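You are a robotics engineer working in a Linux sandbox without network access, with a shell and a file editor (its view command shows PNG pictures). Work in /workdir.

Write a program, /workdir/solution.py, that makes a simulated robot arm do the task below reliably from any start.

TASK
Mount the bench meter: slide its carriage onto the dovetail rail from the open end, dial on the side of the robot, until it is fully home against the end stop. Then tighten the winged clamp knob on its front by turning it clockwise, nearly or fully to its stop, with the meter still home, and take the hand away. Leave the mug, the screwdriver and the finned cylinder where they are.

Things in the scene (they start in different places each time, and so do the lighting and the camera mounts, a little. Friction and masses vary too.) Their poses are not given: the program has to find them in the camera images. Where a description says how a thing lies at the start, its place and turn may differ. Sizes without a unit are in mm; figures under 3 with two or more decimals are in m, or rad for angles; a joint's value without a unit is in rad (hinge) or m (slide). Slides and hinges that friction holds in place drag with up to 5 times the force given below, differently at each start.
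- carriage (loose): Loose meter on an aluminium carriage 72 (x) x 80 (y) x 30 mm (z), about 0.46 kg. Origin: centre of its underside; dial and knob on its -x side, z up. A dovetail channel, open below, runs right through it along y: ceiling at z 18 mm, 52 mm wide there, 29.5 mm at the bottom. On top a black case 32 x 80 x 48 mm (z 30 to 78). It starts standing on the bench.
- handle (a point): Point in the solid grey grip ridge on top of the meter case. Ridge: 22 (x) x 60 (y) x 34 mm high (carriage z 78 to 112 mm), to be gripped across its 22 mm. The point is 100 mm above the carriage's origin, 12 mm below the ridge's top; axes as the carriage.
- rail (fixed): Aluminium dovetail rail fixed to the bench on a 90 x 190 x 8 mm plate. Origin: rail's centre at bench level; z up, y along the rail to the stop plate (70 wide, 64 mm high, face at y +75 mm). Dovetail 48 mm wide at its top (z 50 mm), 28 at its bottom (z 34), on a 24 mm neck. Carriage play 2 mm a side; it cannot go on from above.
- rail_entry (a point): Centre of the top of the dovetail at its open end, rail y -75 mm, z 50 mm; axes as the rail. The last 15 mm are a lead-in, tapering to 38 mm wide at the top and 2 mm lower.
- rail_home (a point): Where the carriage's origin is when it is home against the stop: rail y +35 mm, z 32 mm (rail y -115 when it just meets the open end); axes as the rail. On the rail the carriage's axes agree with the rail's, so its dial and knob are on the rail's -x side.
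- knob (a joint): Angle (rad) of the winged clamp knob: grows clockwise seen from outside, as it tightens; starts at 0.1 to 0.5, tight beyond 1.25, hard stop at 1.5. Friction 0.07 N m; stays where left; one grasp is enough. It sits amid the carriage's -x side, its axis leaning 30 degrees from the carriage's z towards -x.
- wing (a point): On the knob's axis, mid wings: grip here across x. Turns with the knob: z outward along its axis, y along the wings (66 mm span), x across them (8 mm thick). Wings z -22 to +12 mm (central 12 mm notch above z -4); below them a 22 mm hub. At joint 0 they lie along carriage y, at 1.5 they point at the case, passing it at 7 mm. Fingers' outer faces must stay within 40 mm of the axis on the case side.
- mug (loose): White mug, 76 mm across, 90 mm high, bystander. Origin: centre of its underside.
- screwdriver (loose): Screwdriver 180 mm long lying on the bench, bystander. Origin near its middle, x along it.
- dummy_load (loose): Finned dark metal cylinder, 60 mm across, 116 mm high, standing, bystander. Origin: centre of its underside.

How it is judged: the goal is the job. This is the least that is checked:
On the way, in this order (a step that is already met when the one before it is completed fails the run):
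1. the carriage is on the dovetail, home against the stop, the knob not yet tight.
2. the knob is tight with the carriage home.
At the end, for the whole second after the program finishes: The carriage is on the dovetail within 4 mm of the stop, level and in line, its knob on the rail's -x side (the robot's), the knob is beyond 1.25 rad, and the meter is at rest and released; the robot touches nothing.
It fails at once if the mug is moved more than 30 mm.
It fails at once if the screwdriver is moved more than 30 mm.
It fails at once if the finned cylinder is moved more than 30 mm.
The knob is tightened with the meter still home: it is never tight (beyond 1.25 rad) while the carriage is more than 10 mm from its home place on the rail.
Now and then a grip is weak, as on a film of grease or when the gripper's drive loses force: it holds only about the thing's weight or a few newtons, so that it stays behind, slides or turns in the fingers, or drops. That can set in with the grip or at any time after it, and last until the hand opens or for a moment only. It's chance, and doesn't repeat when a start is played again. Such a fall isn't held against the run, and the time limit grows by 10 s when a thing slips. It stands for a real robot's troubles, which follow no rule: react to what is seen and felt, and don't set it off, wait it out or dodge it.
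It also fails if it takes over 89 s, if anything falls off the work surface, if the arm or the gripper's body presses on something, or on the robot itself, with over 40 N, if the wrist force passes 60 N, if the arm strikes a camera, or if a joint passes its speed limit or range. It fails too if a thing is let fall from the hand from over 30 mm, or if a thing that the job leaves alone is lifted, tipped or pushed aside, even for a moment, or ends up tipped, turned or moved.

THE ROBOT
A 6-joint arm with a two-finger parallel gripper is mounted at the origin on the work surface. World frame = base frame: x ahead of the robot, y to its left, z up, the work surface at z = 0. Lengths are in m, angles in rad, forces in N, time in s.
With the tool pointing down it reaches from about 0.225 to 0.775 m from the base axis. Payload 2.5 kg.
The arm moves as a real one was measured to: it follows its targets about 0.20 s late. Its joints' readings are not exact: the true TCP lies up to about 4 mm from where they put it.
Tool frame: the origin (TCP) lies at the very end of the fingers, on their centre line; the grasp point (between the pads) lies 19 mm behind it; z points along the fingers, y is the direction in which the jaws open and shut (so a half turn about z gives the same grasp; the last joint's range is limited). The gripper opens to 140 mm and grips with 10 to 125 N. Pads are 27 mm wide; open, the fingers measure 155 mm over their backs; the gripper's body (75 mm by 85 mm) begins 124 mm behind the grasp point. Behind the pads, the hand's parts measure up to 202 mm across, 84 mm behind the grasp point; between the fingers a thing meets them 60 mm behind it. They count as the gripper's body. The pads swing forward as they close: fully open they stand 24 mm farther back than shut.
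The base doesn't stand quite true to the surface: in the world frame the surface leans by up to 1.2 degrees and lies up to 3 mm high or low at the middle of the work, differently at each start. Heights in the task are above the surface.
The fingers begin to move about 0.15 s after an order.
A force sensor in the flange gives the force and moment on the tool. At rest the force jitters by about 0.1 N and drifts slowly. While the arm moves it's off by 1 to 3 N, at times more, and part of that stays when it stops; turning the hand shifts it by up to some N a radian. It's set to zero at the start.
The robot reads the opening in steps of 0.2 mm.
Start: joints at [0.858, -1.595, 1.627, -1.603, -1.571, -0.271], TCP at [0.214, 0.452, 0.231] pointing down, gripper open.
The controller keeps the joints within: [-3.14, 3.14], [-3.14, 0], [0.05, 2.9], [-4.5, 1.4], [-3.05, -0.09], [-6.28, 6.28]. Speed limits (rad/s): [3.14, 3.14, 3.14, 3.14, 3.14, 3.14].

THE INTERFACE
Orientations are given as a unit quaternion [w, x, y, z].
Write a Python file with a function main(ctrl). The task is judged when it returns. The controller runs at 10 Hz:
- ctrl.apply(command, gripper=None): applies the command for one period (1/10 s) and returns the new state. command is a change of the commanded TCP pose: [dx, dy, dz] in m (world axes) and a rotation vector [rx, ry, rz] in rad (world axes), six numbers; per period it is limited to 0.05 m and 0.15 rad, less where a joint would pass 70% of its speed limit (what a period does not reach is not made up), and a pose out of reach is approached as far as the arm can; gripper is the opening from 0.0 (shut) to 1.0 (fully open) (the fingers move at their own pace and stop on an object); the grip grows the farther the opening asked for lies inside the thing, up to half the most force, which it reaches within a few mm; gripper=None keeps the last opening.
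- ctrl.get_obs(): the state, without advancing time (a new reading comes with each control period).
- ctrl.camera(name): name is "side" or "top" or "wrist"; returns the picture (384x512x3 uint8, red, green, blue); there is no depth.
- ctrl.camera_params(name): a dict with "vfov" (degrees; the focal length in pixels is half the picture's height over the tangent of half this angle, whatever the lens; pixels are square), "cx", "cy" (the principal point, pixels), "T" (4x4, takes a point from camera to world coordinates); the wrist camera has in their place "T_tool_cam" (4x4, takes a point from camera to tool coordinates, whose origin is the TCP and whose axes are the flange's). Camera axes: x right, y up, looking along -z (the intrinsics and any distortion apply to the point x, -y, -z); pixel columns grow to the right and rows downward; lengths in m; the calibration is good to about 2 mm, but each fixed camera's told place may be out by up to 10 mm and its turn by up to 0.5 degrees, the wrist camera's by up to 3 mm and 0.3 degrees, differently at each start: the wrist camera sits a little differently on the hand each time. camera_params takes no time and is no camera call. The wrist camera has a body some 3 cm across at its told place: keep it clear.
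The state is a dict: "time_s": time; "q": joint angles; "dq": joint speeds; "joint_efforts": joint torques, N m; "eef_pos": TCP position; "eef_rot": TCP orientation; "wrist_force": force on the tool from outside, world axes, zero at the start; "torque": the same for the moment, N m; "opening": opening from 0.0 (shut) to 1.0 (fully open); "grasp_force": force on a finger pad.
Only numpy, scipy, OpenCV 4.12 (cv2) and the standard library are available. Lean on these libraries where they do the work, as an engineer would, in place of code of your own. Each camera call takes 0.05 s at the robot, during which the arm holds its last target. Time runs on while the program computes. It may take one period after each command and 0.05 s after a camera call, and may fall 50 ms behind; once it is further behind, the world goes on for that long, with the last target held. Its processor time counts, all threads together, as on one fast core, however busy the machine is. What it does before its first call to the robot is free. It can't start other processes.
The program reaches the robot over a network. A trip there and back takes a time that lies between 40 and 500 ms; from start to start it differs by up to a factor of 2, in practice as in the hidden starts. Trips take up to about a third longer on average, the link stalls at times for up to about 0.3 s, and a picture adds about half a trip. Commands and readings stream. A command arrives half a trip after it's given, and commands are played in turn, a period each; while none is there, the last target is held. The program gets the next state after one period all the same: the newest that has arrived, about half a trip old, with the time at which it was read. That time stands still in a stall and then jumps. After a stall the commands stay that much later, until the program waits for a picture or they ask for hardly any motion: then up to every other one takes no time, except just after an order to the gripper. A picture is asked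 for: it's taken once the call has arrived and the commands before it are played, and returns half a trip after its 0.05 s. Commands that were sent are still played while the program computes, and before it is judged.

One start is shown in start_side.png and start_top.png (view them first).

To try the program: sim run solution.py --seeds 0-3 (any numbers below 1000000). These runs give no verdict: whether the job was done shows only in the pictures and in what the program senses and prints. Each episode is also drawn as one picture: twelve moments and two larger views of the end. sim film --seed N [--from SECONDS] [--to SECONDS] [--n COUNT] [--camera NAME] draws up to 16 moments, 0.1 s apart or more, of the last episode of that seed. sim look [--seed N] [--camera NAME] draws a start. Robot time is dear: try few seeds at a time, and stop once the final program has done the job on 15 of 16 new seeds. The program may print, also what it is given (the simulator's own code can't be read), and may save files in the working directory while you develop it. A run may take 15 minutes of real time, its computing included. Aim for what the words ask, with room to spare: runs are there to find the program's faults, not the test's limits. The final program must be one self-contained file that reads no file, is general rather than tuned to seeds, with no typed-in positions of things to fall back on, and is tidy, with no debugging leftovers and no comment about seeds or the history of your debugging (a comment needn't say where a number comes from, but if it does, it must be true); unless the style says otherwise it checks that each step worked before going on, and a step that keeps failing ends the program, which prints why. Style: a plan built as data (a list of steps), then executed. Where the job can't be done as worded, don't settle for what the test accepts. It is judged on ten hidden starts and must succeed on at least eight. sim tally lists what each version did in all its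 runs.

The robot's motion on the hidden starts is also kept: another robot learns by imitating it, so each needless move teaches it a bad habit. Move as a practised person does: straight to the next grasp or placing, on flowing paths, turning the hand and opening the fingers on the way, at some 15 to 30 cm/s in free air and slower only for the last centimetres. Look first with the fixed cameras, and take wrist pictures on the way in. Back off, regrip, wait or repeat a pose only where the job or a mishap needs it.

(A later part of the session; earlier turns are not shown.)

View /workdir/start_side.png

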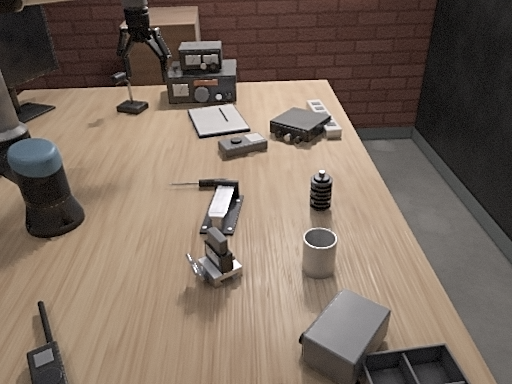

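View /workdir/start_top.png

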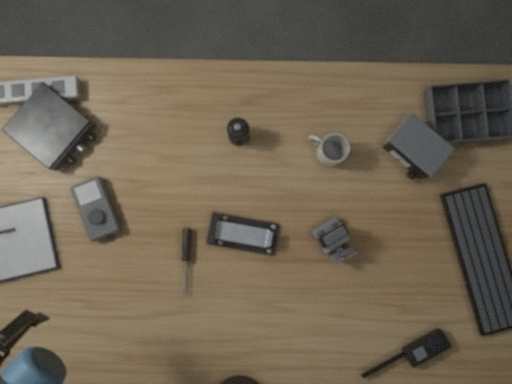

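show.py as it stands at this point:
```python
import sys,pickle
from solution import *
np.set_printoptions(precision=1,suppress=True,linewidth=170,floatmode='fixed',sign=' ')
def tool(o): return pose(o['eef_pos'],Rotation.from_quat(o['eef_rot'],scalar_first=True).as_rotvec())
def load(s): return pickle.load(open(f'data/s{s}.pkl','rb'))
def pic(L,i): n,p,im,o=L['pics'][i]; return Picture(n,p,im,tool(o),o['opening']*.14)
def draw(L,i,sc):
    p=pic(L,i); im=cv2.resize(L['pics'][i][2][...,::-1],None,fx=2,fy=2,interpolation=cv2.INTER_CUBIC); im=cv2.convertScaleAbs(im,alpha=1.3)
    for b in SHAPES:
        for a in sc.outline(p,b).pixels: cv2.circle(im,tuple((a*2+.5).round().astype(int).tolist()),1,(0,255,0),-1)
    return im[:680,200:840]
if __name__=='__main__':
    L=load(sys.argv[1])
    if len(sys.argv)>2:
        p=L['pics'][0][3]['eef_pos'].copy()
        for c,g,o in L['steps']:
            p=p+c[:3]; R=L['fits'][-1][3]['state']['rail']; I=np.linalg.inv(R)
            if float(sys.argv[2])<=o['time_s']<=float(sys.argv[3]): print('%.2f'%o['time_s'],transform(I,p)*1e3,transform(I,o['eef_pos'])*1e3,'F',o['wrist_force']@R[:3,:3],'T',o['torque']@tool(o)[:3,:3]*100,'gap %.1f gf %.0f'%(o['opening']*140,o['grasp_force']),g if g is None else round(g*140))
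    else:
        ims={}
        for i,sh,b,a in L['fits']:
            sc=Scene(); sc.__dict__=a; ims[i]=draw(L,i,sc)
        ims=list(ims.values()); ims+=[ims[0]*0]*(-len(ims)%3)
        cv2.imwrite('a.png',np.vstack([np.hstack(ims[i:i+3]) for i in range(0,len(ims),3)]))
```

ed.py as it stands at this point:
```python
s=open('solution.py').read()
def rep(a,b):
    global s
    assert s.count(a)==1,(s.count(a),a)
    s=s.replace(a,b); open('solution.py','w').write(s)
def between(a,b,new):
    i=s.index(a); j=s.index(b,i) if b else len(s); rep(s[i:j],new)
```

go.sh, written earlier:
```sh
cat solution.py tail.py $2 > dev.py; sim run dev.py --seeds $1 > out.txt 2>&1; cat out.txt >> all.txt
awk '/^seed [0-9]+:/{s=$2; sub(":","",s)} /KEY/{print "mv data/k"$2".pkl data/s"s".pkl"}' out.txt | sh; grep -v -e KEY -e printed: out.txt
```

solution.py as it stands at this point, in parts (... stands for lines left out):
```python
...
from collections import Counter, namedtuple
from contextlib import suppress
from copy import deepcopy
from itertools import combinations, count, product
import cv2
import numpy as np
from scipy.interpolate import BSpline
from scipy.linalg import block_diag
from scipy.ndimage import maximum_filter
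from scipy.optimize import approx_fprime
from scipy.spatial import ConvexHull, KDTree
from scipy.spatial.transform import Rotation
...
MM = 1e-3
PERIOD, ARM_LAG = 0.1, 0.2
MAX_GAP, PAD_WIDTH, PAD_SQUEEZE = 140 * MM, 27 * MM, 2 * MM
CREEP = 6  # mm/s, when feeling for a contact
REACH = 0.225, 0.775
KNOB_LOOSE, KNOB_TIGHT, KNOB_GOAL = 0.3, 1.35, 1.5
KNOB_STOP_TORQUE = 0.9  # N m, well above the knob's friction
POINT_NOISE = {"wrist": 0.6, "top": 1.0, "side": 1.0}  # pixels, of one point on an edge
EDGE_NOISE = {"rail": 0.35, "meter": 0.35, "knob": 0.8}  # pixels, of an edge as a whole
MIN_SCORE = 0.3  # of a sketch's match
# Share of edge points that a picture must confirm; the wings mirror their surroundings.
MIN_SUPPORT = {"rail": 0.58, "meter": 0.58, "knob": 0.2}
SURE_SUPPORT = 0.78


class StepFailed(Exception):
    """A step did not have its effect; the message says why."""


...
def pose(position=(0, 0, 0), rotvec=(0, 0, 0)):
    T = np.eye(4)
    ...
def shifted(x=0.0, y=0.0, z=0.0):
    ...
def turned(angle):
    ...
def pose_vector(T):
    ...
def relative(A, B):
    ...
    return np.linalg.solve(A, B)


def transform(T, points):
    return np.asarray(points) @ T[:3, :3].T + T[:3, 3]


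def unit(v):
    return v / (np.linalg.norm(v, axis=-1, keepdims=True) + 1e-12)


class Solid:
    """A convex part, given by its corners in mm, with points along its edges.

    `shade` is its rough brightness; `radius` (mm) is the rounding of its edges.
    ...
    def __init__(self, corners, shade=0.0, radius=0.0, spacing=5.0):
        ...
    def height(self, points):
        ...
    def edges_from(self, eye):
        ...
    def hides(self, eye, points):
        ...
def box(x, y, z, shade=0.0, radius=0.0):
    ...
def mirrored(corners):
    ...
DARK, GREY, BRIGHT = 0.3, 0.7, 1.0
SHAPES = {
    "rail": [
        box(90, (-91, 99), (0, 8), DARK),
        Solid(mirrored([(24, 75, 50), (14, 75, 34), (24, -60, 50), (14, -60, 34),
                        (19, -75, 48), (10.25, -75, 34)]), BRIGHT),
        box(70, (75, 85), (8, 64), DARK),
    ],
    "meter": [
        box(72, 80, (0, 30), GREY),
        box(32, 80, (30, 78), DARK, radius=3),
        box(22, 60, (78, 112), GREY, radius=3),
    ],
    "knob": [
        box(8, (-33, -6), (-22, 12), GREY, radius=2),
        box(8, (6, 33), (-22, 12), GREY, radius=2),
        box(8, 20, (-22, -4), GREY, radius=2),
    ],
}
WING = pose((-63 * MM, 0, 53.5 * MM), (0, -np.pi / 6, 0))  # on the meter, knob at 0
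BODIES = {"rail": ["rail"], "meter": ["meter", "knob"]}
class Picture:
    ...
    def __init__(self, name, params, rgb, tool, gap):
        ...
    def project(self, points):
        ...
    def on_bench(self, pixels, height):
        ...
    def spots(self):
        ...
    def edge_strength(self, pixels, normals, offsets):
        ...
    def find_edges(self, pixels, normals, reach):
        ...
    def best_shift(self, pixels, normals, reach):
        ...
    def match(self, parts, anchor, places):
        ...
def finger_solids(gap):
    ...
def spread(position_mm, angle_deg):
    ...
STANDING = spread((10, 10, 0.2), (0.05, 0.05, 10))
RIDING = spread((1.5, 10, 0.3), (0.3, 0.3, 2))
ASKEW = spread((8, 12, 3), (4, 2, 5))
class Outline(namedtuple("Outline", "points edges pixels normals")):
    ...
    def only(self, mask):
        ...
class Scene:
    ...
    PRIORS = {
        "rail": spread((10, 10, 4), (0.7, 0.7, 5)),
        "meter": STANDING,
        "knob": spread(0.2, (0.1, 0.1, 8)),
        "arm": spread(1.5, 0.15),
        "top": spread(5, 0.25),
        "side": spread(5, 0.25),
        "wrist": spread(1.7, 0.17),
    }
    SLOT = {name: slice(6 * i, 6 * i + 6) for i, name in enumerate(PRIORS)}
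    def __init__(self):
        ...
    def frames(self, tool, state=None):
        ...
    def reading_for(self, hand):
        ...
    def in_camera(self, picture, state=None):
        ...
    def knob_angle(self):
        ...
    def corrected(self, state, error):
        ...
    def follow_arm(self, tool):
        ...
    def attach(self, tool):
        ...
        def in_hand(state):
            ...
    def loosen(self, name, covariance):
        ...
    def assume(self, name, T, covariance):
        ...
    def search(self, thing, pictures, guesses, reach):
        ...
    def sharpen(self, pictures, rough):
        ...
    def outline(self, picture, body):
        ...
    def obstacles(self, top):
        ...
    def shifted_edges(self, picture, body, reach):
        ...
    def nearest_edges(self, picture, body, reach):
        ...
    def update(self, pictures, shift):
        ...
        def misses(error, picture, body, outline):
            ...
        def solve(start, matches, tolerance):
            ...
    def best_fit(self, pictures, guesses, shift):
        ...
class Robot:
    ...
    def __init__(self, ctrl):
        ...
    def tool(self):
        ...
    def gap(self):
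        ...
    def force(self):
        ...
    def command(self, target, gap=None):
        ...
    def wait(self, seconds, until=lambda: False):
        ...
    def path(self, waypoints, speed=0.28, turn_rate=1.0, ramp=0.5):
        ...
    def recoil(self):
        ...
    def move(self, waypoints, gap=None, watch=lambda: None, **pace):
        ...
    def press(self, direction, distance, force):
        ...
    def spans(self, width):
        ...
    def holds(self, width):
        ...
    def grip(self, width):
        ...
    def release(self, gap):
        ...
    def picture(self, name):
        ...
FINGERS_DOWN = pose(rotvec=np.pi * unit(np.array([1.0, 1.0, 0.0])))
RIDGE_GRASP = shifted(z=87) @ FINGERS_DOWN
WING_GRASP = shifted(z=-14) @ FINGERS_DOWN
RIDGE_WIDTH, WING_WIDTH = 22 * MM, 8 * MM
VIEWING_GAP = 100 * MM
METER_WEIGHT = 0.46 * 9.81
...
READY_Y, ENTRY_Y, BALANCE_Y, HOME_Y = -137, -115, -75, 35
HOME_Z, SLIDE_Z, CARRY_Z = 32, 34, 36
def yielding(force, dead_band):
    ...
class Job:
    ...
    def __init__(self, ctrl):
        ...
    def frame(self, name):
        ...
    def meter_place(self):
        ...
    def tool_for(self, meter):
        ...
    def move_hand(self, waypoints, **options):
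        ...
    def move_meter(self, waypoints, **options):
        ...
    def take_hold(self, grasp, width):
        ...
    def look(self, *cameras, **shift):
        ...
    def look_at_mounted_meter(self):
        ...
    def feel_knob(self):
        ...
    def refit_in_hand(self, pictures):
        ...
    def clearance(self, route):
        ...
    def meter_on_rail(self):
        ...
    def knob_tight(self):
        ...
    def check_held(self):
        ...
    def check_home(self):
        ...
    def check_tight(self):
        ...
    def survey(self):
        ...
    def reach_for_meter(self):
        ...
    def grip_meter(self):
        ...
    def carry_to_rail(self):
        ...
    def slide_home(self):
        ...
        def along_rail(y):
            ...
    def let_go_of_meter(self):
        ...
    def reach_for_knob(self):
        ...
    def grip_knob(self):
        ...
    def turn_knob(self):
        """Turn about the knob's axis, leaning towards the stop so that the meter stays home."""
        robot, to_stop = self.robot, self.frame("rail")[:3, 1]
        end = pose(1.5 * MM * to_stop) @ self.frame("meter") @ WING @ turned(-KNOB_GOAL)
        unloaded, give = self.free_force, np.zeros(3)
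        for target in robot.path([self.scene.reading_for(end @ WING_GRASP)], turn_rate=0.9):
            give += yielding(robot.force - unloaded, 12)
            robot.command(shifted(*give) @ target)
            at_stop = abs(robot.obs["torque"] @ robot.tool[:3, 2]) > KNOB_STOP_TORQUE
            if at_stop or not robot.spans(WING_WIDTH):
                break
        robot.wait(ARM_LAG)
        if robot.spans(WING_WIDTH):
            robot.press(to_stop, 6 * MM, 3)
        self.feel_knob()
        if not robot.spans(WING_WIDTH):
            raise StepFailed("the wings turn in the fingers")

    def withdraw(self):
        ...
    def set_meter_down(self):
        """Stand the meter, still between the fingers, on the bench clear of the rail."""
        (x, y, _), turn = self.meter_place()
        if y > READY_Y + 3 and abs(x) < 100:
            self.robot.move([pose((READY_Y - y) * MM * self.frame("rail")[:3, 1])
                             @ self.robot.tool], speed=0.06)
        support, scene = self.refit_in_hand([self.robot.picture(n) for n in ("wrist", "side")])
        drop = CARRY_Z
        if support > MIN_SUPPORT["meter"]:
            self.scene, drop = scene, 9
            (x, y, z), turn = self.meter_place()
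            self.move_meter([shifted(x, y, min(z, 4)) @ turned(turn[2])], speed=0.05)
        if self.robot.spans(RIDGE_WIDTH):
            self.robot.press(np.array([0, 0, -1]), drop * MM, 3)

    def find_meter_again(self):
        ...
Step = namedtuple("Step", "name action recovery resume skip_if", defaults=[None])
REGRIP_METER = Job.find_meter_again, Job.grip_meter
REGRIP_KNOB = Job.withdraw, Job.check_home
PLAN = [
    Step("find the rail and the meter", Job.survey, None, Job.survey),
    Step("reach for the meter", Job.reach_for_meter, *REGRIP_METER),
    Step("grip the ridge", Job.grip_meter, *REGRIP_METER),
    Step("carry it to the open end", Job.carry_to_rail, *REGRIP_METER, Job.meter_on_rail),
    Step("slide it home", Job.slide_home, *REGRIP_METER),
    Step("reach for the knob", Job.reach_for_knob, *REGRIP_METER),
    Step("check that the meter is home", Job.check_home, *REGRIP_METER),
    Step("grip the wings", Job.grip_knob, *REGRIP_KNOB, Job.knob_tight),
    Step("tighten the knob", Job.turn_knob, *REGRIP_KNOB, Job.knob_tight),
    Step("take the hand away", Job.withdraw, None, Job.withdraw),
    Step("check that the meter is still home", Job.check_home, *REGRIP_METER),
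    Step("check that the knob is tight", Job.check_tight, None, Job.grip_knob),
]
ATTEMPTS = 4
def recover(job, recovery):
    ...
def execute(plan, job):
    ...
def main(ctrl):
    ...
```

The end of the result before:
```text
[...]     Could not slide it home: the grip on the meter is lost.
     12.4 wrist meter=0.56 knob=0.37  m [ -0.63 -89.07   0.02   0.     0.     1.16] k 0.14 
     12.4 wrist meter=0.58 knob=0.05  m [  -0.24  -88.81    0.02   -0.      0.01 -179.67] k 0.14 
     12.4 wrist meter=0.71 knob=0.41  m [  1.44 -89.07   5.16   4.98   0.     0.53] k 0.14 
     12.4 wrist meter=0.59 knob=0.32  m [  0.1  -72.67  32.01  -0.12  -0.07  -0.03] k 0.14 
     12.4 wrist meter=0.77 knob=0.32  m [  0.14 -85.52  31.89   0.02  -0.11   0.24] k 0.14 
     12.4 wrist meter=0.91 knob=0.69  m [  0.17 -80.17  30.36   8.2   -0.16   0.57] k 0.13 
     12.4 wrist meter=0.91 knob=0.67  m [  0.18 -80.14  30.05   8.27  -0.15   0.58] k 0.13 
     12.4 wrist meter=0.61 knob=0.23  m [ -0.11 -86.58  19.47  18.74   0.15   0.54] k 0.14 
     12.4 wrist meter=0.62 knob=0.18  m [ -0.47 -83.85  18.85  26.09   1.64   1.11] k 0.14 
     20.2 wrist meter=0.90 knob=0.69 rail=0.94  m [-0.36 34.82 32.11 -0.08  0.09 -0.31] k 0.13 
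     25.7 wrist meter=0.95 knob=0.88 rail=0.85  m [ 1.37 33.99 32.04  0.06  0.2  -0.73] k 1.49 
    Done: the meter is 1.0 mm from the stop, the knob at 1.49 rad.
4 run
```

```bash
cd /workdir; python3 show.py 15 10.8 12.4 | cut -c1-135; echo; python3 show.py 15 26.2 29.8| cut -c1-135; python3 show.py 15; python3 -c "
import cv2; a=cv2.imread('a.png'); print(a.shape); cv2.imwrite('a.png',a[3*680:5*680])"
```

View /workdir/a.png

```text
10.82 [   0.3 -107.3  121.9] [  -0.0 -116.0  122.5] F [-0.7 -0.2 -5.2] T [-7.9 -0.7 -1.5] gap 19.3 gf 63 None
10.92 [   0.3 -103.8  121.3] [  -0.0 -112.5  122.1] F [-0.6 -0.0 -5.1] T [-7.6 -1.0 -1.4] gap 19.3 gf 63 None
10.94 [   0.3 -100.3  121.0] [  -0.0 -111.6  122.0] F [-0.8 -0.3 -5.1] T [-8.0 -0.1 -1.9] gap 19.3 gf 63 23
11.12 [  0.3 -96.8 121.0] [  -0.1 -105.5  121.1] F [-0.8 -0.2 -5.2] T [-5.4  0.5 -1.0] gap 19.3 gf 63 23
11.22 [  0.3 -92.7 121.0] [   0.3 -102.5  121.1] F [-0.8 -0.2  0.6] T [-1.5 -0.5 -1.6] gap 22.7 gf 0 23
11.32 [  0.3 -93.0 121.0] [  0.3 -99.6 121.1] F [-0.3 -0.6  0.5] T [-4.2 -3.5 -1.9] gap 22.7 gf 0 0
11.41 [  0.3 -94.4 121.0] [  0.3 -96.6 121.0] F [-0.4 -0.2 -0.1] T [-4.9 -0.3 -2.1] gap 22.7 gf 0 None
11.52 [  0.3 -97.2 121.0] [  0.7 -94.6 121.4] F [-1.0 -2.4  6.0] T [ 18.6 -96.3  -3.0] gap 18.7 gf 63 None
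11.62 [   0.3 -101.7  121.0] [  0.7 -94.6 121.4] F [-0.3 -2.9  4.9] T [  -8.1 -104.8   -2.9] gap 18.7 gf 63 None
11.72 [   0.3 -107.2  121.1] [  0.6 -95.6 121.3] F [ 1.3  1.4 -0.7] T [-71.2  69.1   2.4] gap 18.7 gf 62 None
11.82 [   0.3 -113.0  121.1] [  0.3 -98.6 120.8] F [ 2.0  0.8 -7.0] T [-101.2   21.2    7.1] gap 18.7 gf 61 None
11.92 [   0.2 -118.8  121.1] [   0.3 -102.9  120.7] F [ 1.0  0.6 -6.5] T [-81.7  23.5   4.2] gap 18.7 gf 62 None
12.02 [   0.2 -124.6  121.1] [  -0.1 -108.0  120.6] F [-0.9  0.1 -5.2] T [-4.0  7.4 -1.1] gap 18.7 gf 62 None
12.12 [   0.2 -130.0  121.2] [  -0.1 -113.6  120.6] F [-0.7  0.2 -5.2] T [-6.6  2.8 -1.9] gap 18.7 gf 62 None
12.21 [   0.2 -134.5  121.2] [  -0.1 -118.8  120.7] F [-0.5 -0.2 -4.9] T [-6.0  3.7 -1.3] gap 18.7 gf 62 None
12.32 [   0.2 -137.4  121.2] [  -0.1 -124.8  120.7] F [-0.9  0.1 -4.8] T [-5.4  0.4 -1.1] gap 18.7 gf 62 None

26.23 [-55.9  30.4  73.6] [-57.6  30.4  76.4] F [-0.2 -0.1  0.4] T [ 93.5 -26.5  -1.1] gap 30.0 gf 0 12
26.33 [-55.9  30.4  73.6] [-56.6  30.4  74.7] F [-0.1 -0.1  0.7] T [ 92.6 -28.3  -0.1] gap 20.1 gf 0 0
26.43 [-55.9  30.4  73.6] [-56.1  30.4  74.0] F [ 0.1  0.1  0.8] T [ 93.2 -28.1  -0.3] gap 11.9 gf 0 None
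26.53 [-55.9  30.4  73.6] [-55.7  30.4  74.2] F [-2.7 -1.7  6.6] T [ 44.5 -75.8   8.3] gap 5.2 gf 63 None
26.63 [-55.9  30.5  73.6] [-55.6  30.4  74.3] F [-2.5 -2.2  6.8] T [ 40.2 -84.3  10.7] gap 5.2 gf 63 None
26.73 [-55.9  30.5  73.6] [-55.6  30.5  74.3] F [-2.1 -1.7  6.2] T [ 31.4 -66.5   2.0] gap 5.2 gf 62 None
26.83 [-55.9  30.5  73.6] [-55.5  30.5  74.3] F [ 0.0 -0.2  5.2] T [ 16.7 -29.1 -13.1] gap 5.2 gf 62 None
26.93 [-55.9  30.6  73.6] [-55.5  30.6  74.3] F [ 0.8  0.7  5.1] T [-14.1   5.8 -24.8] gap 5.2 gf 62 None
27.03 [-55.9  30.7  73.6] [-55.4  30.7  74.4] F [ 0.6  0.8  4.9] T [ -6.0   2.9 -25.3] gap 5.2 gf 62 None
27.13 [-55.9  30.8  73.6] [-55.4  30.8  74.4] F [ 0.6  0.6  5.8] T [ -7.2   6.8 -25.6] gap 5.2 gf 62 None
27.23 [-55.9  30.9  73.6] [-55.4  30.9  74.4] F [ 0.4  0.7  6.0] T [ -0.1   2.7 -25.7] gap 5.2 gf 62 None
27.33 [-55.8  31.0  73.7] [-55.5  31.0  74.3] F [ 0.4  0.3  5.4] T [ 12.8  -2.7 -25.4] gap 5.2 gf 62 None
27.43 [-55.8  31.1  73.7] [-55.5  31.0  74.2] F [ 0.1  0.5  5.6] T [ 24.8  -9.1 -23.8] gap 5.2 gf 62 None
27.53 [-55.8  31.2  73.7] [-55.5  31.2  74.2] F [ 0.4  0.7  5.1] T [ 35.3 -15.5 -24.1] gap 5.2 gf 62 None
27.63 [-55.8  31.3  73.7] [-55.6  31.3  74.1] F [ 0.2  0.5  5.2] T [ 45.0 -22.3 -23.1] gap 5.2 gf 62 None
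27.69 [-55.8  31.4  73.7] [-55.6  31.3  74.1] F [ 0.3  0.5  4.7] T [ 50.9 -25.6 -21.3] gap 5.2 gf 62 None
27.83 [-55.8  31.6  73.7] [-55.6  31.5  74.1] F [ 0.8 -0.1  4.9] T [ 61.1 -34.0 -20.4] gap 5.2 gf 62 None
27.93 [-55.8  31.7  73.7] [-55.7  31.6  74.1] F [ 1.0  0.3  4.3] T [ 64.1 -40.3 -19.4] gap 5.2 gf 62 None
28.03 [-55.8  31.8  73.7] [-55.7  31.8  74.1] F [ 0.6 -0.2  4.6] T [ 66.3 -46.9 -19.0] gap 5.2 gf 62 None
28.13 [-55.8  31.8  73.7] [-55.7  31.8  74.0] F [ 0.6 -0.3  4.3] T [ 65.3 -56.0 -19.0] gap 5.2 gf 62 None
28.23 [-55.7  31.9  73.7] [-55.7  31.9  74.0] F [ 0.4 -0.1  3.9] T [ 62.7 -62.7 -19.5] gap 5.2 gf 62 None
28.33 [-55.7  31.9  73.7] [-55.7  32.0  74.0] F [ 1.7 -0.5  4.5] T [ 59.2 -68.9 -16.6] gap 5.2 gf 62 None
28.43 [-55.7  31.9  73.7] [-55.6  32.1  74.0] F [ 1.2 -1.0  4.1] T [ 54.8 -70.6 -15.8] gap 5.2 gf 62 None
28.52 [-55.7  31.9  73.7] [-55.7  32.1  74.0] F [ 1.1 -0.9  4.3] T [ 53.2 -73.8 -15.7] gap 5.2 gf 62 None
28.63 [-55.7  31.9  73.7] [-55.6  32.1  74.0] F [ 1.0 -0.7  4.2] T [ 49.5 -73.8 -15.9] gap 5.2 gf 62 None
28.73 [-55.7  32.5  73.7] [-55.6  32.2  74.0] F [ 0.8 -0.6  4.2] T [ 51.6 -74.7 -15.8] gap 5.2 gf 62 None
28.83 [-55.7  33.1  73.7] [-55.6  32.2  74.0] F [ 1.0 -1.2  4.3] T [ 42.1 -75.3 -15.0] gap 5.2 gf 62 None
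28.93 [-55.7  33.7  73.7] [-55.6  32.3  74.0] F [ 0.8 -2.3  4.4] T [ -6.6 -79.5 -14.8] gap 5.2 gf 62 None
29.03 [-55.7  34.3  73.7] [-55.6  32.6  73.9] F [ 0.2 -4.4  4.9] T [-73.7 -89.8 -13.2] gap 5.2 gf 62 None
29.13 [-55.7  34.3  73.7] [-55.6  32.9  73.9] F [-1.3 -5.7  6.1] T [-111.3 -112.9   -6.6] gap 5.2 gf 62 45
29.23 [-55.7  34.3  73.7] [-55.6  33.2  73.9] F [-3.7 -9.6  8.7] T [-248.1 -153.1   -5.9] gap 5.2 gf 63 None
29.33 [-55.7  34.3  73.7] [-55.6  33.6  73.7] F [ 0.8 -2.5  1.5] T [  17.6 -109.9    9.1] gap 13.1 gf 0 None
29.43 [-55.7  34.3  73.7] [-55.7  34.2  73.7] F [ 1.5 -3.0  1.6] T [ 14.5 -98.8   9.8] gap 38.0 gf 0 None
29.53 [-56.4  34.3  74.9] [-55.8  34.3  73.7] F [ 1.6 -3.0  1.8] T [ 13.5 -99.2   9.7] gap 45.0 gf 0 None
29.63 [-59.2  34.4  79.7] [-55.8  34.3  73.7] F [ 1.9 -2.7  1.9] T [ 12.8 -98.1   9.6] gap 45.0 gf 0 None
29.73 [-64.8  34.4  89.4] [-56.1  34.3  74.2] F [ 1.9 -2.9  1.5] T [  13.7 -100.0   10.0] gap 45.0 gf 0 None
(4080, 1920, 3)
```

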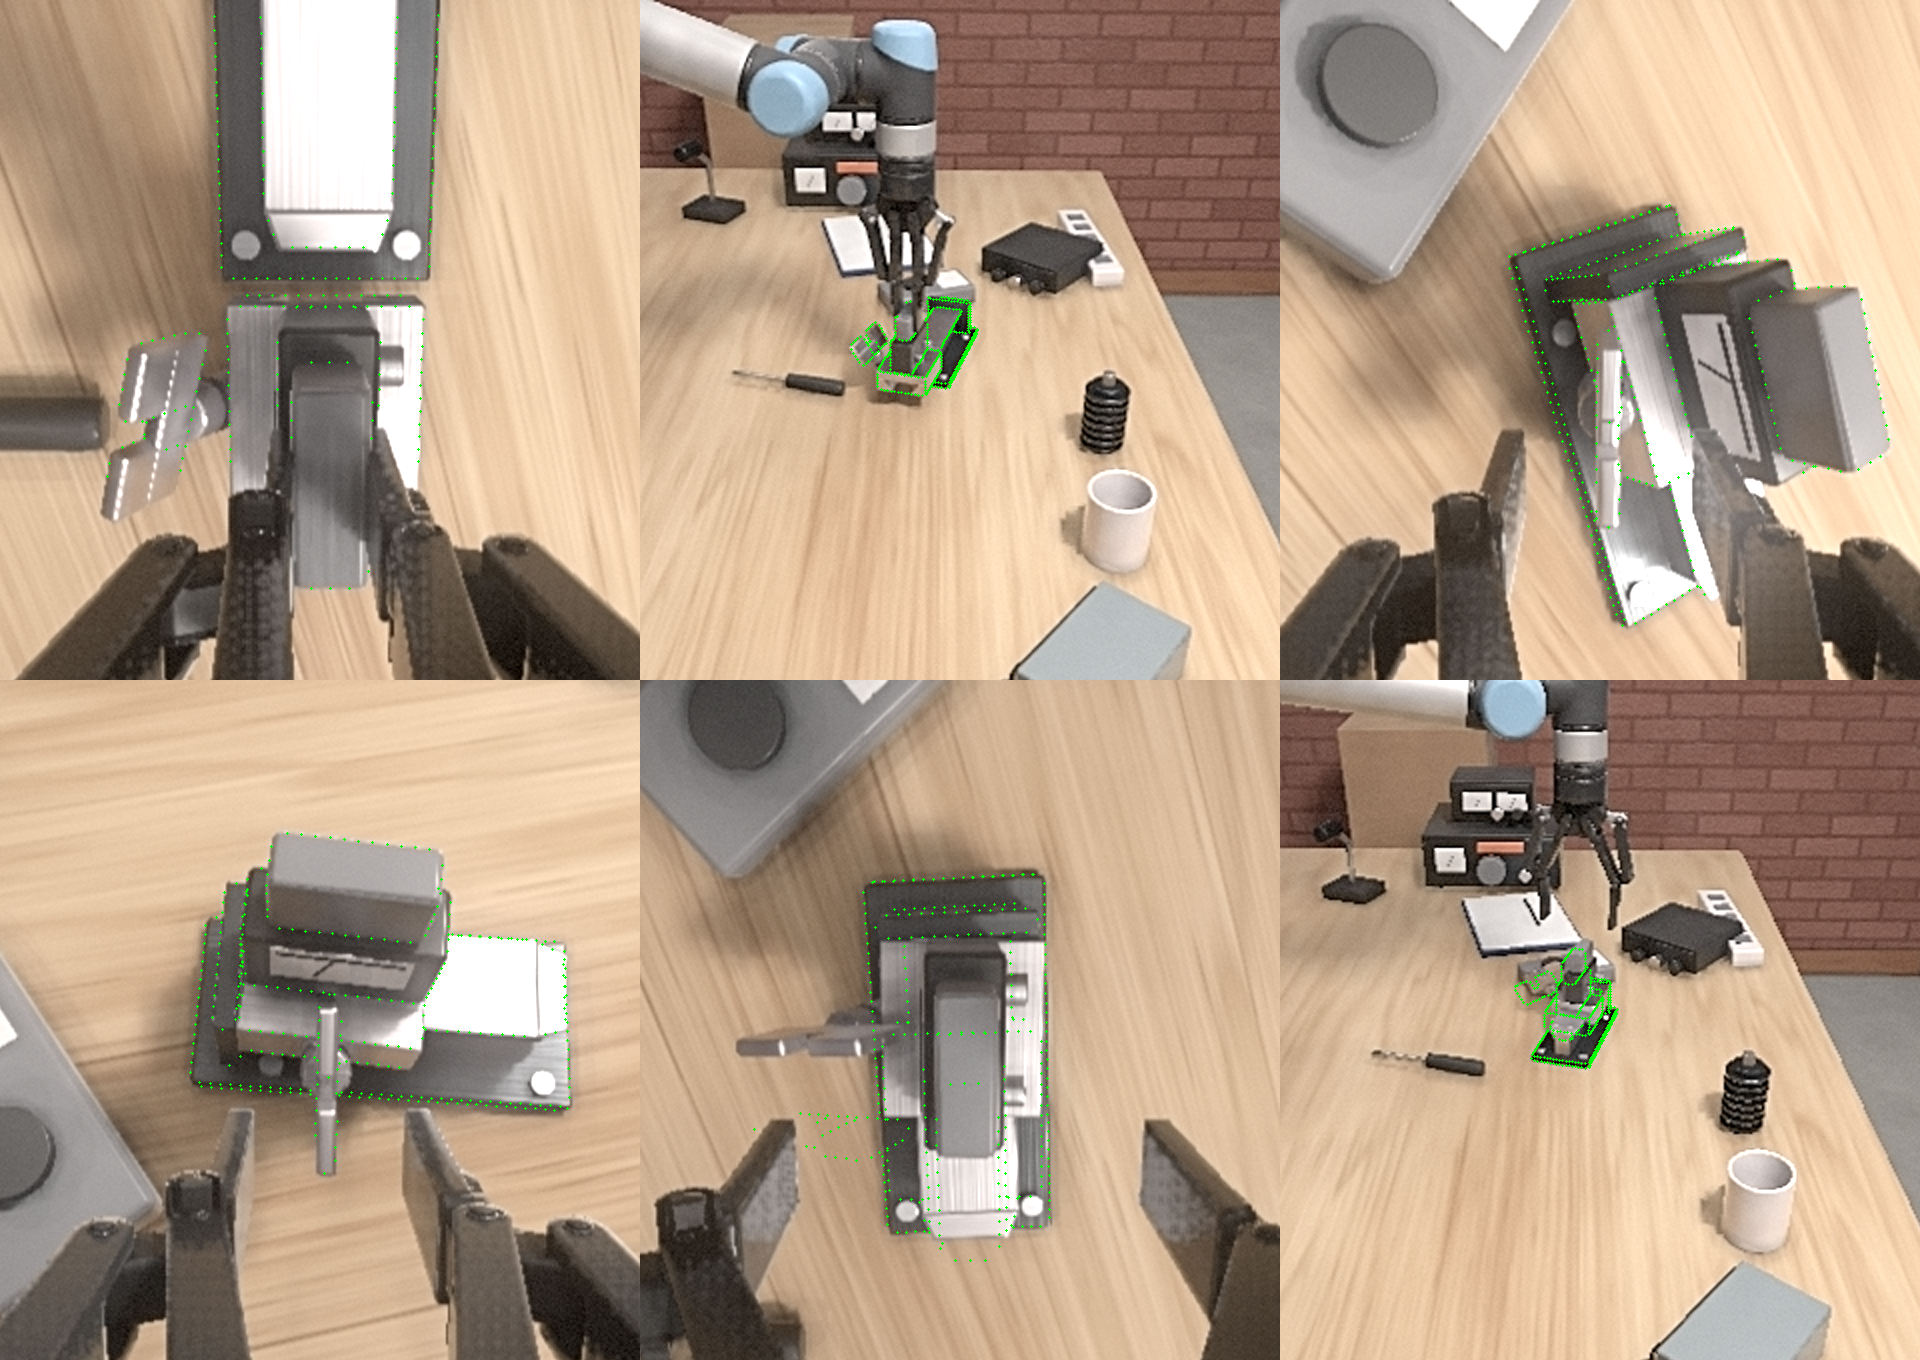

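```bash
cd /workdir; python3 show.py 15 13.2 14.6 | cut -c1-135; python3 - <<'E'
from ed import *
rep('''        robot.wait(ARM_LAG)
        if robot.spans(WING_WIDTH):
            robot.press(to_stop, 6 * MM, 3)
''','''        if robot.spans(WING_WIDTH):
            # Turning wedges the carriage askew in its play: ease the twist, then seat it.
            robot.move([robot.target @ turned(-0.03)], turn_rate=0.2, ramp=0)
            robot.press(to_stop, 7 * MM, 4.5)
        else:
            robot.wait(2 * ARM_LAG)
''')
rep('if support > MIN_SUPPORT["meter"]:','if support > SURE_SUPPORT:')
rep("SURE_SUPPORT = 0.78","SURE_SUPPORT = 0.75")
rep('{"rail": 0.58,','{"rail": 0.45,')
rep("self.scene, drop = scene, 9","self.scene, drop = scene, 11")
rep("min(z, 4))","min(z, 5))")
E
sed -n '/^# -* the job/,$p' solution.py
```

```text
13.37 [   0.2 -139.0  121.0] [  -0.2 -139.1  120.8] F [-0.6  0.3 -5.2] T [-6.1  2.0 -2.5] gap 18.7 gf 62 None
13.47 [   0.2 -138.8  120.1] [  -0.2 -139.1  120.7] F [-0.4  0.2 -5.3] T [-6.8  2.8 -1.2] gap 18.7 gf 62 None
13.57 [   0.1 -138.3  118.0] [  -0.2 -139.0  120.5] F [-0.7 -0.0 -5.3] T [-7.2  3.0  0.2] gap 18.7 gf 62 None
13.67 [   0.1 -137.5  114.8] [  -0.2 -138.9  119.6] F [-0.9  0.3 -5.3] T [-7.4  3.9 -2.1] gap 18.7 gf 62 None
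13.77 [  -0.0 -136.6  110.9] [  -0.2 -138.5  117.9] F [-0.7 -0.2 -5.3] T [-6.4  5.7 -2.6] gap 18.7 gf 62 None
13.87 [  -0.1 -135.7  106.7] [  -0.2 -137.8  115.2] F [-0.8 -0.1 -5.1] T [-7.5  8.1 -1.5] gap 18.7 gf 62 None
13.97 [  -0.2 -134.8  102.8] [  -0.3 -137.1  111.8] F [-0.9  0.1 -5.5] T [-5.7 12.0 -1.9] gap 18.7 gf 62 None
14.07 [  -0.2 -134.0   99.6] [  -0.4 -136.1  108.0] F [-0.5  0.2 -5.2] T [-7.1 16.9 -1.4] gap 18.7 gf 62 None
14.17 [  -0.3 -133.6   97.5] [  -0.2 -135.1  104.5] F [-2.8  2.9 12.0] T [ 68.1  52.2   3.7] gap 18.7 gf 63 None
14.27 [  -0.3 -133.3   96.6] [   0.9 -133.7  103.1] F [-6.0  7.1 35.4] T [ 215.0   84.2   15.7] gap 18.7 gf 66 None
14.37 [   1.2 -133.8  105.0] [   1.6 -132.7  101.9] F [-4.8 11.1 44.0] T [ 175.5  187.1   17.4] gap 18.7 gf 67 None
14.47 [   1.2 -133.8  105.0] [   1.7 -132.5  102.1] F [-3.2  5.6 27.1] T [ 96.3  56.0  14.5] gap 18.7 gf 65 50
14.57 [   1.2 -133.8  105.0] [   1.4 -133.6  103.2] F [ 0.6 -1.0  0.6] T [-69.0 -48.5  -5.0] gap 18.7 gf 62 None
# ---------------------------------------------------------------- the job

# The tool in a thing's frame: fingers down, jaws across x, wrist camera on the +y side.
FINGERS_DOWN = pose(rotvec=np.pi * unit(np.array([1.0, 1.0, 0.0])))
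RIDGE_GRASP = shifted(z=87) @ FINGERS_DOWN
WING_GRASP = shifted(z=-14) @ FINGERS_DOWN
RIDGE_WIDTH, WING_WIDTH = 22 * MM, 8 * MM
VIEWING_GAP = 100 * MM
METER_WEIGHT = 0.46 * 9.81
# The meter's origin in the rail's frame, mm.
READY_Y, ENTRY_Y, BALANCE_Y, HOME_Y = -137, -115, -75, 35
HOME_Z, SLIDE_Z, CARRY_Z = 32, 34, 36


def yielding(force, dead_band):
    """How far (mm) to give way to a force in one period."""
    return np.clip(0.015 * (force - np.clip(force, -dead_band, dead_band)), -0.3, 0.3)


class Job:
    """The actions of the plan; each raises StepFailed unless it had its effect."""

    def __init__(self, ctrl):
        self.robot = Robot(ctrl)
        self.scene = Scene()
        self.obstacles = None
        self.free_force = None  # the wrist's reading just before a grip
        self.carrying_force = None  # the same with the meter hanging in the fingers
        self.height_trim = 0.0  # mm, learnt from a jam

    # Helpers

    def frame(self, name):
        return self.scene.frames(self.robot.target)[name]

    def meter_place(self):
        """The meter's position (mm) and rotation vector in the rail's frame, as last sensed."""
        frames = self.scene.frames(self.robot.tool)
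        vector = pose_vector(relative(frames["rail"], frames["meter"]))
        return vector[:3] / MM, vector[3:]

    def tool_for(self, meter):
        """The tool pose that puts the held meter at a pose in the rail's frame."""
        hand = self.frame("rail") @ meter @ np.linalg.inv(self.scene.state["meter"])
        return self.scene.reading_for(hand)

    def move_hand(self, waypoints, **options):
        self.robot.move([self.scene.reading_for(T) for T in waypoints], **options)

    def move_meter(self, waypoints, **options):
        self.robot.move([self.tool_for(T) for T in waypoints], **options)

    def take_hold(self, grasp, width):
        self.move_hand([grasp @ shifted(z=-back) for back in (42, 28, 0)],
                       gap=width + 22 * MM, speed=0.13, ramp=0.3)
        self.free_force = self.robot.force
        self.robot.grip(width)

    def look(self, *cameras, **shift):
        """Fit the scene to new pictures, provided that they bear the fit out."""
        pictures = [self.robot.picture(name) for name in cameras]
        scene = deepcopy(self.scene)
        for body, support in scene.update(pictures, shift).items():
            if support < MIN_SUPPORT[body]:
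                raise StepFailed(f"the {body} is not seen where expected")
        self.scene = scene
        return pictures

    def look_at_mounted_meter(self):
        self.scene.assume("meter", shifted(0, HOME_Y, HOME_Z), RIDING)
        self.look("wrist", meter=15, knob=0, rail=8)

    def feel_knob(self):
        """Take the knob's angle from the hand's; wings that lag wedge the fingers apart."""
        frames = self.scene.frames(self.robot.tool)
        hand_angle = -pose_vector(relative(frames["meter"] @ WING,
                                           frames["hand"] @ FINGERS_DOWN))[5]
        lag = np.arctan(max(self.robot.gap + PAD_SQUEEZE - WING_WIDTH, 0) / PAD_WIDTH)
        self.scene.assume("knob", turned(lag - hand_angle), spread(0.2, (0.1, 0.1, 1 + 15 * lag)))

    def refit_in_hand(self, pictures):
        """Support for, and a copy of, the scene if the held meter is free to have slipped."""
        scene = deepcopy(self.scene)
        scene.loosen("meter", spread((0, 10, 10), (8, 0, 0)))
        return scene.update(pictures, {"meter": 20, "knob": 0})["meter"], scene

    def clearance(self, route):
        """The least room between the carried meter, knob included, and other things."""
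        path = self.robot.path([self.tool_for(T) for T in route])
        frames = [self.scene.frames(tool) for tool in path]
        return min(self.obstacles.query([f[body][:2, 3] for f in frames])[0].min() - radius
                   for body, radius in (("meter", 54 * MM), ("knob", 36 * MM)))

    # Checks

    def meter_on_rail(self):
        (x, y, z), _ = self.meter_place()
        return abs(x) < 8 and y > ENTRY_Y + 23 and abs(z - HOME_Z) < 10

    def knob_tight(self):
        return self.scene.knob_angle() > KNOB_TIGHT

    def check_held(self):
        if not self.robot.holds(RIDGE_WIDTH):
            raise StepFailed("the grip on the meter is lost")

    def check_home(self):
        (_, y, _), turn = self.meter_place()
        if not self.meter_on_rail() or np.linalg.norm(turn) > 0.08:
            raise StepFailed("the meter does not sit on the rail")
        if HOME_Y - y > 2.8:
            raise StepFailed(f"the meter is {HOME_Y - y:.1f} mm from the stop")

    def check_tight(self):
        if not self.knob_tight():
            raise StepFailed(f"the knob is only at {self.scene.knob_angle():.2f} rad")

    # Actions

    def survey(self):
        scene = self.scene = Scene()
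        top, side = self.robot.picture("top"), self.robot.picture("side")
        spots = top.spots()
        # The rail's -x side faces the robot, which tells its two ends apart.
        guesses = [pose(spot) @ turned(np.arctan2(spot[1], spot[0]) + yaw)
                   for spot in spots for yaw in np.radians(range(-80, 81, 10))]
        score, rail = scene.search("rail", [top], guesses, 45 * MM)
        if score < MIN_SCORE:
            raise StepFailed("the fixed cameras do not show the rail")
        scene.state["rail"] = rail
        for picture in (top, side):
            scene.update([picture], {"rail": 7})

        candidates = []
        for spot in spots:
            if np.linalg.norm(spot - rail[:3, 3]) > 90 * MM:
                guesses = [relative(rail, pose(spot) @ turned(yaw))
                           for yaw in np.radians(range(0, 360, 24))]
                candidates.append(scene.search("meter", [top, side], guesses, 45 * MM))
        best = 0
        for _, rough in sorted(candidates, key=lambda candidate: -candidate[0])[:4]:
            meter = scene.sharpen([top, side], rough)
            # Only the knob tells the meter's front from its back.
            guesses = [(meter @ turned(yaw), STANDING) for yaw in (0, np.pi)]
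            support, fitted = scene.best_fit([side, top], guesses, 0)
            if support > best:
                best, self.scene = support, fitted
            if best > SURE_SUPPORT:
                break
        if best < MIN_SUPPORT["meter"]:
            raise StepFailed("the fixed cameras do not show the meter")
        self.scene.loosen("meter", spread((4, 4, 0), (0, 0, 2)))
        self.obstacles = self.scene.obstacles(top)

    def reach_for_meter(self):
        above = self.frame("meter") @ shifted(z=48) @ RIDGE_GRASP
        self.move_hand([shifted(z=50) @ above, above], gap=VIEWING_GAP)
        self.look("wrist", meter=22, knob=0)

    def grip_meter(self):
        self.take_hold(self.frame("meter") @ RIDGE_GRASP, RIDGE_WIDTH)
        self.scene.attach(self.robot.tool)
        self.carrying_force = self.free_force - (0, 0, METER_WEIGHT)

    def carry_to_rail(self):
        """Carry the meter at the rail's height, bowing the route round anything in the way."""
        (x, y, _), turn = self.meter_place()
        start, end = np.array([x, y]), np.array([0, READY_Y])
        line_up = end - (0, min(25, abs(x) / 2))
        if y > READY_Y:
            set_off = np.array([x, line_up[1]])
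        else:
            set_off = start + unit(line_up - start) * min(30, np.linalg.norm(line_up - start) / 3)
        across = unit(line_up - set_off)[::-1] * (1, -1)
        routes = []
        for bow in (0, -30, 30, -60, 60, -100, 100):
            places = start, set_off, (set_off + line_up) / 2 + bow * across, line_up, end
            routes.append([shifted(*place, CARRY_Z) @ pose(rotvec=share * turn)
                           for place, share in zip(places, (1, 0.9, 0.4, 0, 0))])
        room = np.array([min(self.clearance(route), 25 * MM) for route in routes])
        route = routes[np.argmax(room > room.max() - 4 * MM)]
        self.move_meter(route, watch=self.check_held, speed=0.23)

        pictures = self.look("wrist", "side", meter=0, knob=0, rail=20)
        self.check_held()
        self.carrying_force = self.robot.force
        _, refitted = self.refit_in_hand(pictures)
        slip = pose_vector(refitted.state["meter"] @ np.linalg.inv(self.scene.state["meter"]))
        if np.linalg.norm(slip[:3]) > 2.5 * MM or np.linalg.norm(slip[3:]) > 0.055:
            raise StepFailed("the meter has slipped in the fingers")

    def slide_home(self):
        """Slide along the rail, giving way to forces across it, until the stop is felt."""
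        def along_rail(y):
            # The lead-in has more room above the sliding height than below it.
            z = np.interp(y, [ENTRY_Y + 3, ENTRY_Y + 15], [CARRY_Z, SLIDE_Z])
            return shifted(*give + (0, y, z))

        robot, axes = self.robot, self.frame("rail")[:3, :3]
        unloaded, give = self.carrying_force, np.array([0.0, 0.0, self.height_trim])
        y = min(self.meter_place()[0][1] + 9, HOME_Y - 2)
        self.move_meter([along_rail(y)], speed=0.05, turn_rate=0.4, ramp=0)
        while True:
            self.check_held()
            force = (robot.force - unloaded) @ axes
            across = np.hypot(force[0], force[2])
            blocked = -force[1] - 0.4 * across > 4.5  # more than friction explains
            if blocked and self.meter_place()[0][1] > HOME_Y - 5:
                break
            if blocked or across > 30:
                self.height_trim = np.clip(give[2] + (1.5 if force[2] > -3 else -1.5), -3, 3)
                robot.recoil()
                raise StepFailed("the meter jams on the rail")
            if y > HOME_Y + 8:
                raise StepFailed("the stop was not felt")
            give += yielding(force, 2) * (1, 0, 1)
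            y += PERIOD * np.interp(y, [ENTRY_Y + 18, ENTRY_Y + 45, HOME_Y - 40, HOME_Y - 2],
                                    [35, 110, 110, CREEP])
            robot.command(self.tool_for(along_rail(y)))
        self.let_go_of_meter()

    def let_go_of_meter(self):
        place, turn = self.meter_place()
        self.scene.held = False
        self.scene.assume("meter", pose(place * MM, turn), ASKEW)
        self.robot.release(50 * MM)

    def reach_for_knob(self):
        knob = self.frame("rail") @ shifted(0, HOME_Y, HOME_Z) @ WING @ self.scene.state["knob"]
        above = knob @ shifted(z=55) @ WING_GRASP
        self.move_hand([shifted(z=50) @ self.frame("hand"), above @ shifted(z=-50), above])
        self.look_at_mounted_meter()

    def grip_knob(self):
        self.take_hold(self.frame("knob") @ WING_GRASP, WING_WIDTH)

    def turn_knob(self):
        """Turn about the knob's axis, leaning towards the stop so that the meter stays home."""
        robot, to_stop = self.robot, self.frame("rail")[:3, 1]
        end = pose(1.5 * MM * to_stop) @ self.frame("meter") @ WING @ turned(-KNOB_GOAL)
        unloaded, give = self.free_force, np.zeros(3)
        for target in robot.path([self.scene.reading_for(end @ WING_GRASP)], turn_rate=0.9):
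            give += yielding(robot.force - unloaded, 12)
            robot.command(shifted(*give) @ target)
            at_stop = abs(robot.obs["torque"] @ robot.tool[:3, 2]) > KNOB_STOP_TORQUE
            if at_stop or not robot.spans(WING_WIDTH):
                break
        if robot.spans(WING_WIDTH):
            # Turning wedges the carriage askew in its play: ease the twist, then seat it.
            robot.move([robot.target @ turned(-0.03)], turn_rate=0.2, ramp=0)
            robot.press(to_stop, 7 * MM, 4.5)
        else:
            robot.wait(2 * ARM_LAG)
        self.feel_knob()
        if not robot.spans(WING_WIDTH):
            raise StepFailed("the wings turn in the fingers")

    def withdraw(self):
        self.robot.release(45 * MM)
        hand = self.frame("hand")
        height = relative(self.frame("knob"), hand)[2, 3] / MM
        self.move_hand([hand @ shifted(z=height - 70)], speed=0.2)
        self.look_at_mounted_meter()

    # Recovery

    def set_meter_down(self):
        """Stand the meter, still between the fingers, on the bench clear of the rail."""
        (x, y, _), turn = self.meter_place()
        if y > READY_Y + 3 and abs(x) < 100:
            self.robot.move([pose((READY_Y - y) * MM * self.frame("rail")[:3, 1])
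                             @ self.robot.tool], speed=0.06)
        support, scene = self.refit_in_hand([self.robot.picture(n) for n in ("wrist", "side")])
        drop = CARRY_Z
        if support > SURE_SUPPORT:
            self.scene, drop = scene, 11
            (x, y, z), turn = self.meter_place()
            self.move_meter([shifted(x, y, min(z, 5)) @ turned(turn[2])], speed=0.05)
        if self.robot.spans(RIDGE_WIDTH):
            self.robot.press(np.array([0, 0, -1]), drop * MM, 3)

    def find_meter_again(self):
        """Let go of the meter where that is safe, rise above it and see how it stands."""
        robot = self.robot
        if self.scene.held and robot.spans(RIDGE_WIDTH) and not self.meter_on_rail():
            with suppress(StepFailed):  # a meter that meets resistance already rests on something
                self.set_meter_down()
        self.let_go_of_meter()
        (x, y, _), (_, _, yaw) = self.meter_place()
        at_rail = abs(x) < 15 and y > ENTRY_Y
        level = shifted(x, y, HOME_Z if at_rail else 0) @ turned(yaw)
        above = self.frame("rail") @ level @ shifted(y=-15, z=60) @ RIDGE_GRASP
        rise = max(above[2, 3] - self.frame("hand")[2, 3], 0)
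        self.move_hand([pose((0, 0, rise)) @ self.frame("hand"), above], gap=VIEWING_GAP, speed=0.2)

        wrist, side = robot.picture("wrist"), robot.picture("side")
        upright = [shifted(x, y - back) @ turned(yaw + angle)
                   for back in (0, 100) for angle in np.radians(range(-60, 61, 20))]
        _, rough = self.scene.search("meter", [wrist, side], upright, 60 * MM)
        standing = self.scene.sharpen([wrist, side], rough)
        guesses = [(standing, STANDING), (standing @ turned(np.pi), STANDING)]
        if np.linalg.norm(standing[:3, 3]) < 150 * MM:  # perhaps with a foot on the rail's plate
            guesses.append((standing @ pose((0, 0, 4 * MM), (0.1, 0, 0)), ASKEW))
        if at_rail:
            guesses += [(shifted(0, along, HOME_Z), RIDING)
                        for along in range(HOME_Y, BALANCE_Y, -15) if -70 < along - y < 40]
        if at_rail and y < BALANCE_Y + 70:  # perhaps drooping from the open end
            guesses += [(pose((0, nose * MM, HOME_Z * MM), (droop, 0, 0)) @ shifted(y=-40), ASKEW)
                        for nose, droop in ((-40, 0.1), (-48, 0.2), (-56, 0.3), (-64, 0.4))]
        support, scene = self.scene.best_fit([wrist, side], guesses, 20)
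        if support < MIN_SUPPORT["meter"]:
            raise StepFailed("the meter is not upright anywhere near where it was last felt")
        self.scene = scene


# ---------------------------------------------------------------- the plan

# When a step fails, its `recovery` runs and the plan goes on from the action `resume`.
Step = namedtuple("Step", "name action recovery resume skip_if", defaults=[None])
REGRIP_METER = Job.find_meter_again, Job.grip_meter
REGRIP_KNOB = Job.withdraw, Job.check_home

PLAN = [
    Step("find the rail and the meter", Job.survey, None, Job.survey),
    Step("reach for the meter", Job.reach_for_meter, *REGRIP_METER),
    Step("grip the ridge", Job.grip_meter, *REGRIP_METER),
    Step("carry it to the open end", Job.carry_to_rail, *REGRIP_METER, Job.meter_on_rail),
    Step("slide it home", Job.slide_home, *REGRIP_METER),
    Step("reach for the knob", Job.reach_for_knob, *REGRIP_METER),
    Step("check that the meter is home", Job.check_home, *REGRIP_METER),
    Step("grip the wings", Job.grip_knob, *REGRIP_KNOB, Job.knob_tight),
    Step("tighten the knob", Job.turn_knob, *REGRIP_KNOB, Job.knob_tight),
    Step("take the hand away", Job.withdraw, None, Job.withdraw),
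    Step("check that the meter is still home", Job.check_home, *REGRIP_METER),
    Step("check that the knob is tight", Job.check_tight, None, Job.grip_knob),
]
ATTEMPTS = 4


def recover(job, recovery):
    for attempt in count(1):
        try:
            return recovery(job)
        except StepFailed as failure:
            print(f"Could not recover: {failure}.")
            if attempt == ATTEMPTS:
                raise


def execute(plan, job):
    """Run the steps in turn; raise StepFailed when one cannot be made to work."""
    failures, index = Counter(), 0
    while index < len(plan):
        step = plan[index]
        try:
            if not (step.skip_if and step.skip_if(job)):
                step.action(job)
            index += 1
        except StepFailed as failure:
            print(f"Could not {step.name}: {failure}.")
            failures[step.name] += 1
            if failures[step.name] == ATTEMPTS:
                raise
            if step.recovery:
                recover(job, step.recovery)
            index = [other.action for other in plan].index(step.resume)


def main(ctrl):
    job = Job(ctrl)
    try:
        execute(PLAN, job)
    except StepFailed as failure:
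        print(f"Giving up: {failure}.")
    else:
        print(f"Done: the meter is {HOME_Y - job.meter_place()[0][1]:.1f} mm from the stop, "
              f"the knob at {job.scene.knob_angle():.2f} rad.")
```

```bash
cd /workdir; python3 - <<'E'
from ed import *
rep('''    def look_at_mounted_meter(self):
        self.scene.assume("meter", shifted(0, HOME_Y, HOME_Z), RIDING)
        self.look("wrist", meter=15, knob=0, rail=8)
''','''    def look_at_mounted_meter(self, **others):
        self.scene.assume("meter", shifted(0, HOME_Y, HOME_Z), RIDING)
        self.look("wrist", meter=15, rail=8, **others)

    def leave_knob(self):
        self.robot.release(45 * MM)
        hand = self.frame("hand")
        height = relative(self.frame("knob"), hand)[2, 3] / MM
        self.move_hand([hand @ shifted(z=height - 70)], speed=0.2)

    def let_go_of_meter(self):
        place, turn = self.meter_place()
        self.scene.held = False
        self.scene.assume("meter", pose(place * MM, turn), ASKEW)
        self.robot.release(50 * MM)
''')
rep('''    def let_go_of_meter(self):
        place, turn = self.meter_place()
        self.scene.held = False
        self.scene.assume("meter", pose(place * MM, turn), ASKEW)
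        self.robot.release(50 * MM)

    def reach_for_knob''','    def reach_for_knob')
rep("above])\n        self.look_at_mounted_meter()","above])\n        self.look_at_mounted_meter(knob=0)")
between("    def withdraw(self):","    def set_meter_down",'''    def withdraw(self):
        self.leave_knob()
        self.look_at_mounted_meter(knob=0)

    # Recovery

    def back_off_knob(self):
        self.leave_knob()
        self.look_at_mounted_meter()

''')
rep("REGRIP_KNOB = Job.withdraw,","REGRIP_KNOB = Job.back_off_knob,")
rep('''        if y > READY_Y + 3 and abs(x) < 100:
            self.robot.move([pose((READY_Y - y) * MM''','''        if y > CLEAR_Y and abs(x) < 100:
            self.robot.move([pose((CLEAR_Y - y) * MM''')
rep('''READY_Y, ENTRY_Y, BALANCE_Y, HOME_Y = -137, -115, -75, 35
''','''CLEAR_Y = -148  # well clear of the rail's plate
READY_Y = -137  # lined up before the open end
ENTRY_Y = -115  # just meeting the open end
BALANCE_Y = -75  # half on the rail
HOME_Y = 35
''')
rep('''            if y > HOME_Y + 8:
                raise StepFailed("the stop was not felt")
''','')
rep("        while True:\n","        while y < HOME_Y + 8:  # slipping fingers feel no stop; the next picture tells\n")
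rep('''

def unit(v):''','''

def unit(v):''')
E
sh go.sh 15,7 | grep -v -e drawn -e search | sed -E 's/rail \[[^]]*\]//' | cut -c1-150
```

```text
seed 15: ran (22.79 s, 2.04 s of it while the program computed)
  peaks (forces smoothed over 0.04 s; joint_speed as a share of its limit): {'wrist_N': 20.51, 'joint_speed': 0.3}
      0.2 side meter=0.96 knob=0.98  m [ 211.33 -472.81   -0.01    0.     -0.     11.63] k 0.28 
      0.2 side meter=0.96 knob=0.25  m [ 211.3  -472.81   -0.01    0.01   -0.   -168.54] k 0.17 
      5.3 wrist meter=0.79 knob=0.73  m [ 211.63 -474.4    -0.      0.     -0.     11.64] k 0.28 
      9.3 wrist meter=0.86 knob=0.77 rail=0.91  m [  -1.19 -140.31   35.9    -0.2    -0.02   -0.12] k 0.28 ('inhand', array([-0.63,  0.48, -0.56, -0.0
      9.3 wrist meter=0.87 knob=0.80  m [  -1.14 -140.35   36.06   -0.31   -0.04   -0.12] k 0.28 ('inhand', array([-0.64,  0.45, -0.4 , -0.16, -0.07, 
     15.6 wrist meter=0.93 rail=0.67 knob=0.78  m [-0.18 33.8  32.03 -0.12  0.17 -0.36] k 0.28 
     21.2 wrist meter=0.92 rail=0.82 knob=0.72  m [ 0.6  32.67 32.04  0.13  0.12 -2.12] k 1.46 
    Done: the meter is 2.3 mm from the stop, the knob at 1.46 rad.
seed 7: ran (22.62 s, 2.69 s of it while the program computed)
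  peaks (forces smoothed over 0.04 s; joint_speed as a share of its limit): {'wrist_N': 21.07, 'joint_speed': 0.33}
      0.2 side meter=0.95 knob=0.90  m [ -47.08 -248.55   -0.01   -0.     -0.     37.97] k 0.39 
      0.2 side meter=0.93 knob=0.21  m [ -47.18 -248.47   -0.02    0.     -0.   -142.11] k 0.25 
      5.4 wrist meter=0.87 knob=0.65  m [ -44.58 -249.28   -0.     -0.     -0.01   38.47] k 0.40 
      8.6 wrist meter=0.85 knob=0.81 rail=0.98  m [  -1.23 -137.75   35.58    0.04   -0.21    0.18] k 0.40 ('inhand', array([-0.32,  0.77, -0.1 ,  0.1
      8.6 wrist meter=0.85 knob=0.81  m [  -1.14 -137.66   35.76    0.08   -0.25    0.2 ] k 0.40 ('inhand', array([-0.32,  0.78, -0.08,  0.21, -0.22, 
     15.6 wrist meter=0.85 rail=0.93 knob=0.89  m [-0.47 34.43 32.   -0.04  0.03  0.27] k 0.41 
     21.1 wrist meter=0.91 rail=0.84 knob=0.68  m [ 0.39 34.85 32.09  0.1   0.23 -1.65] k 1.47 
    Done: the meter is 0.1 mm from the stop, the knob at 1.47 rad.
2 run
```

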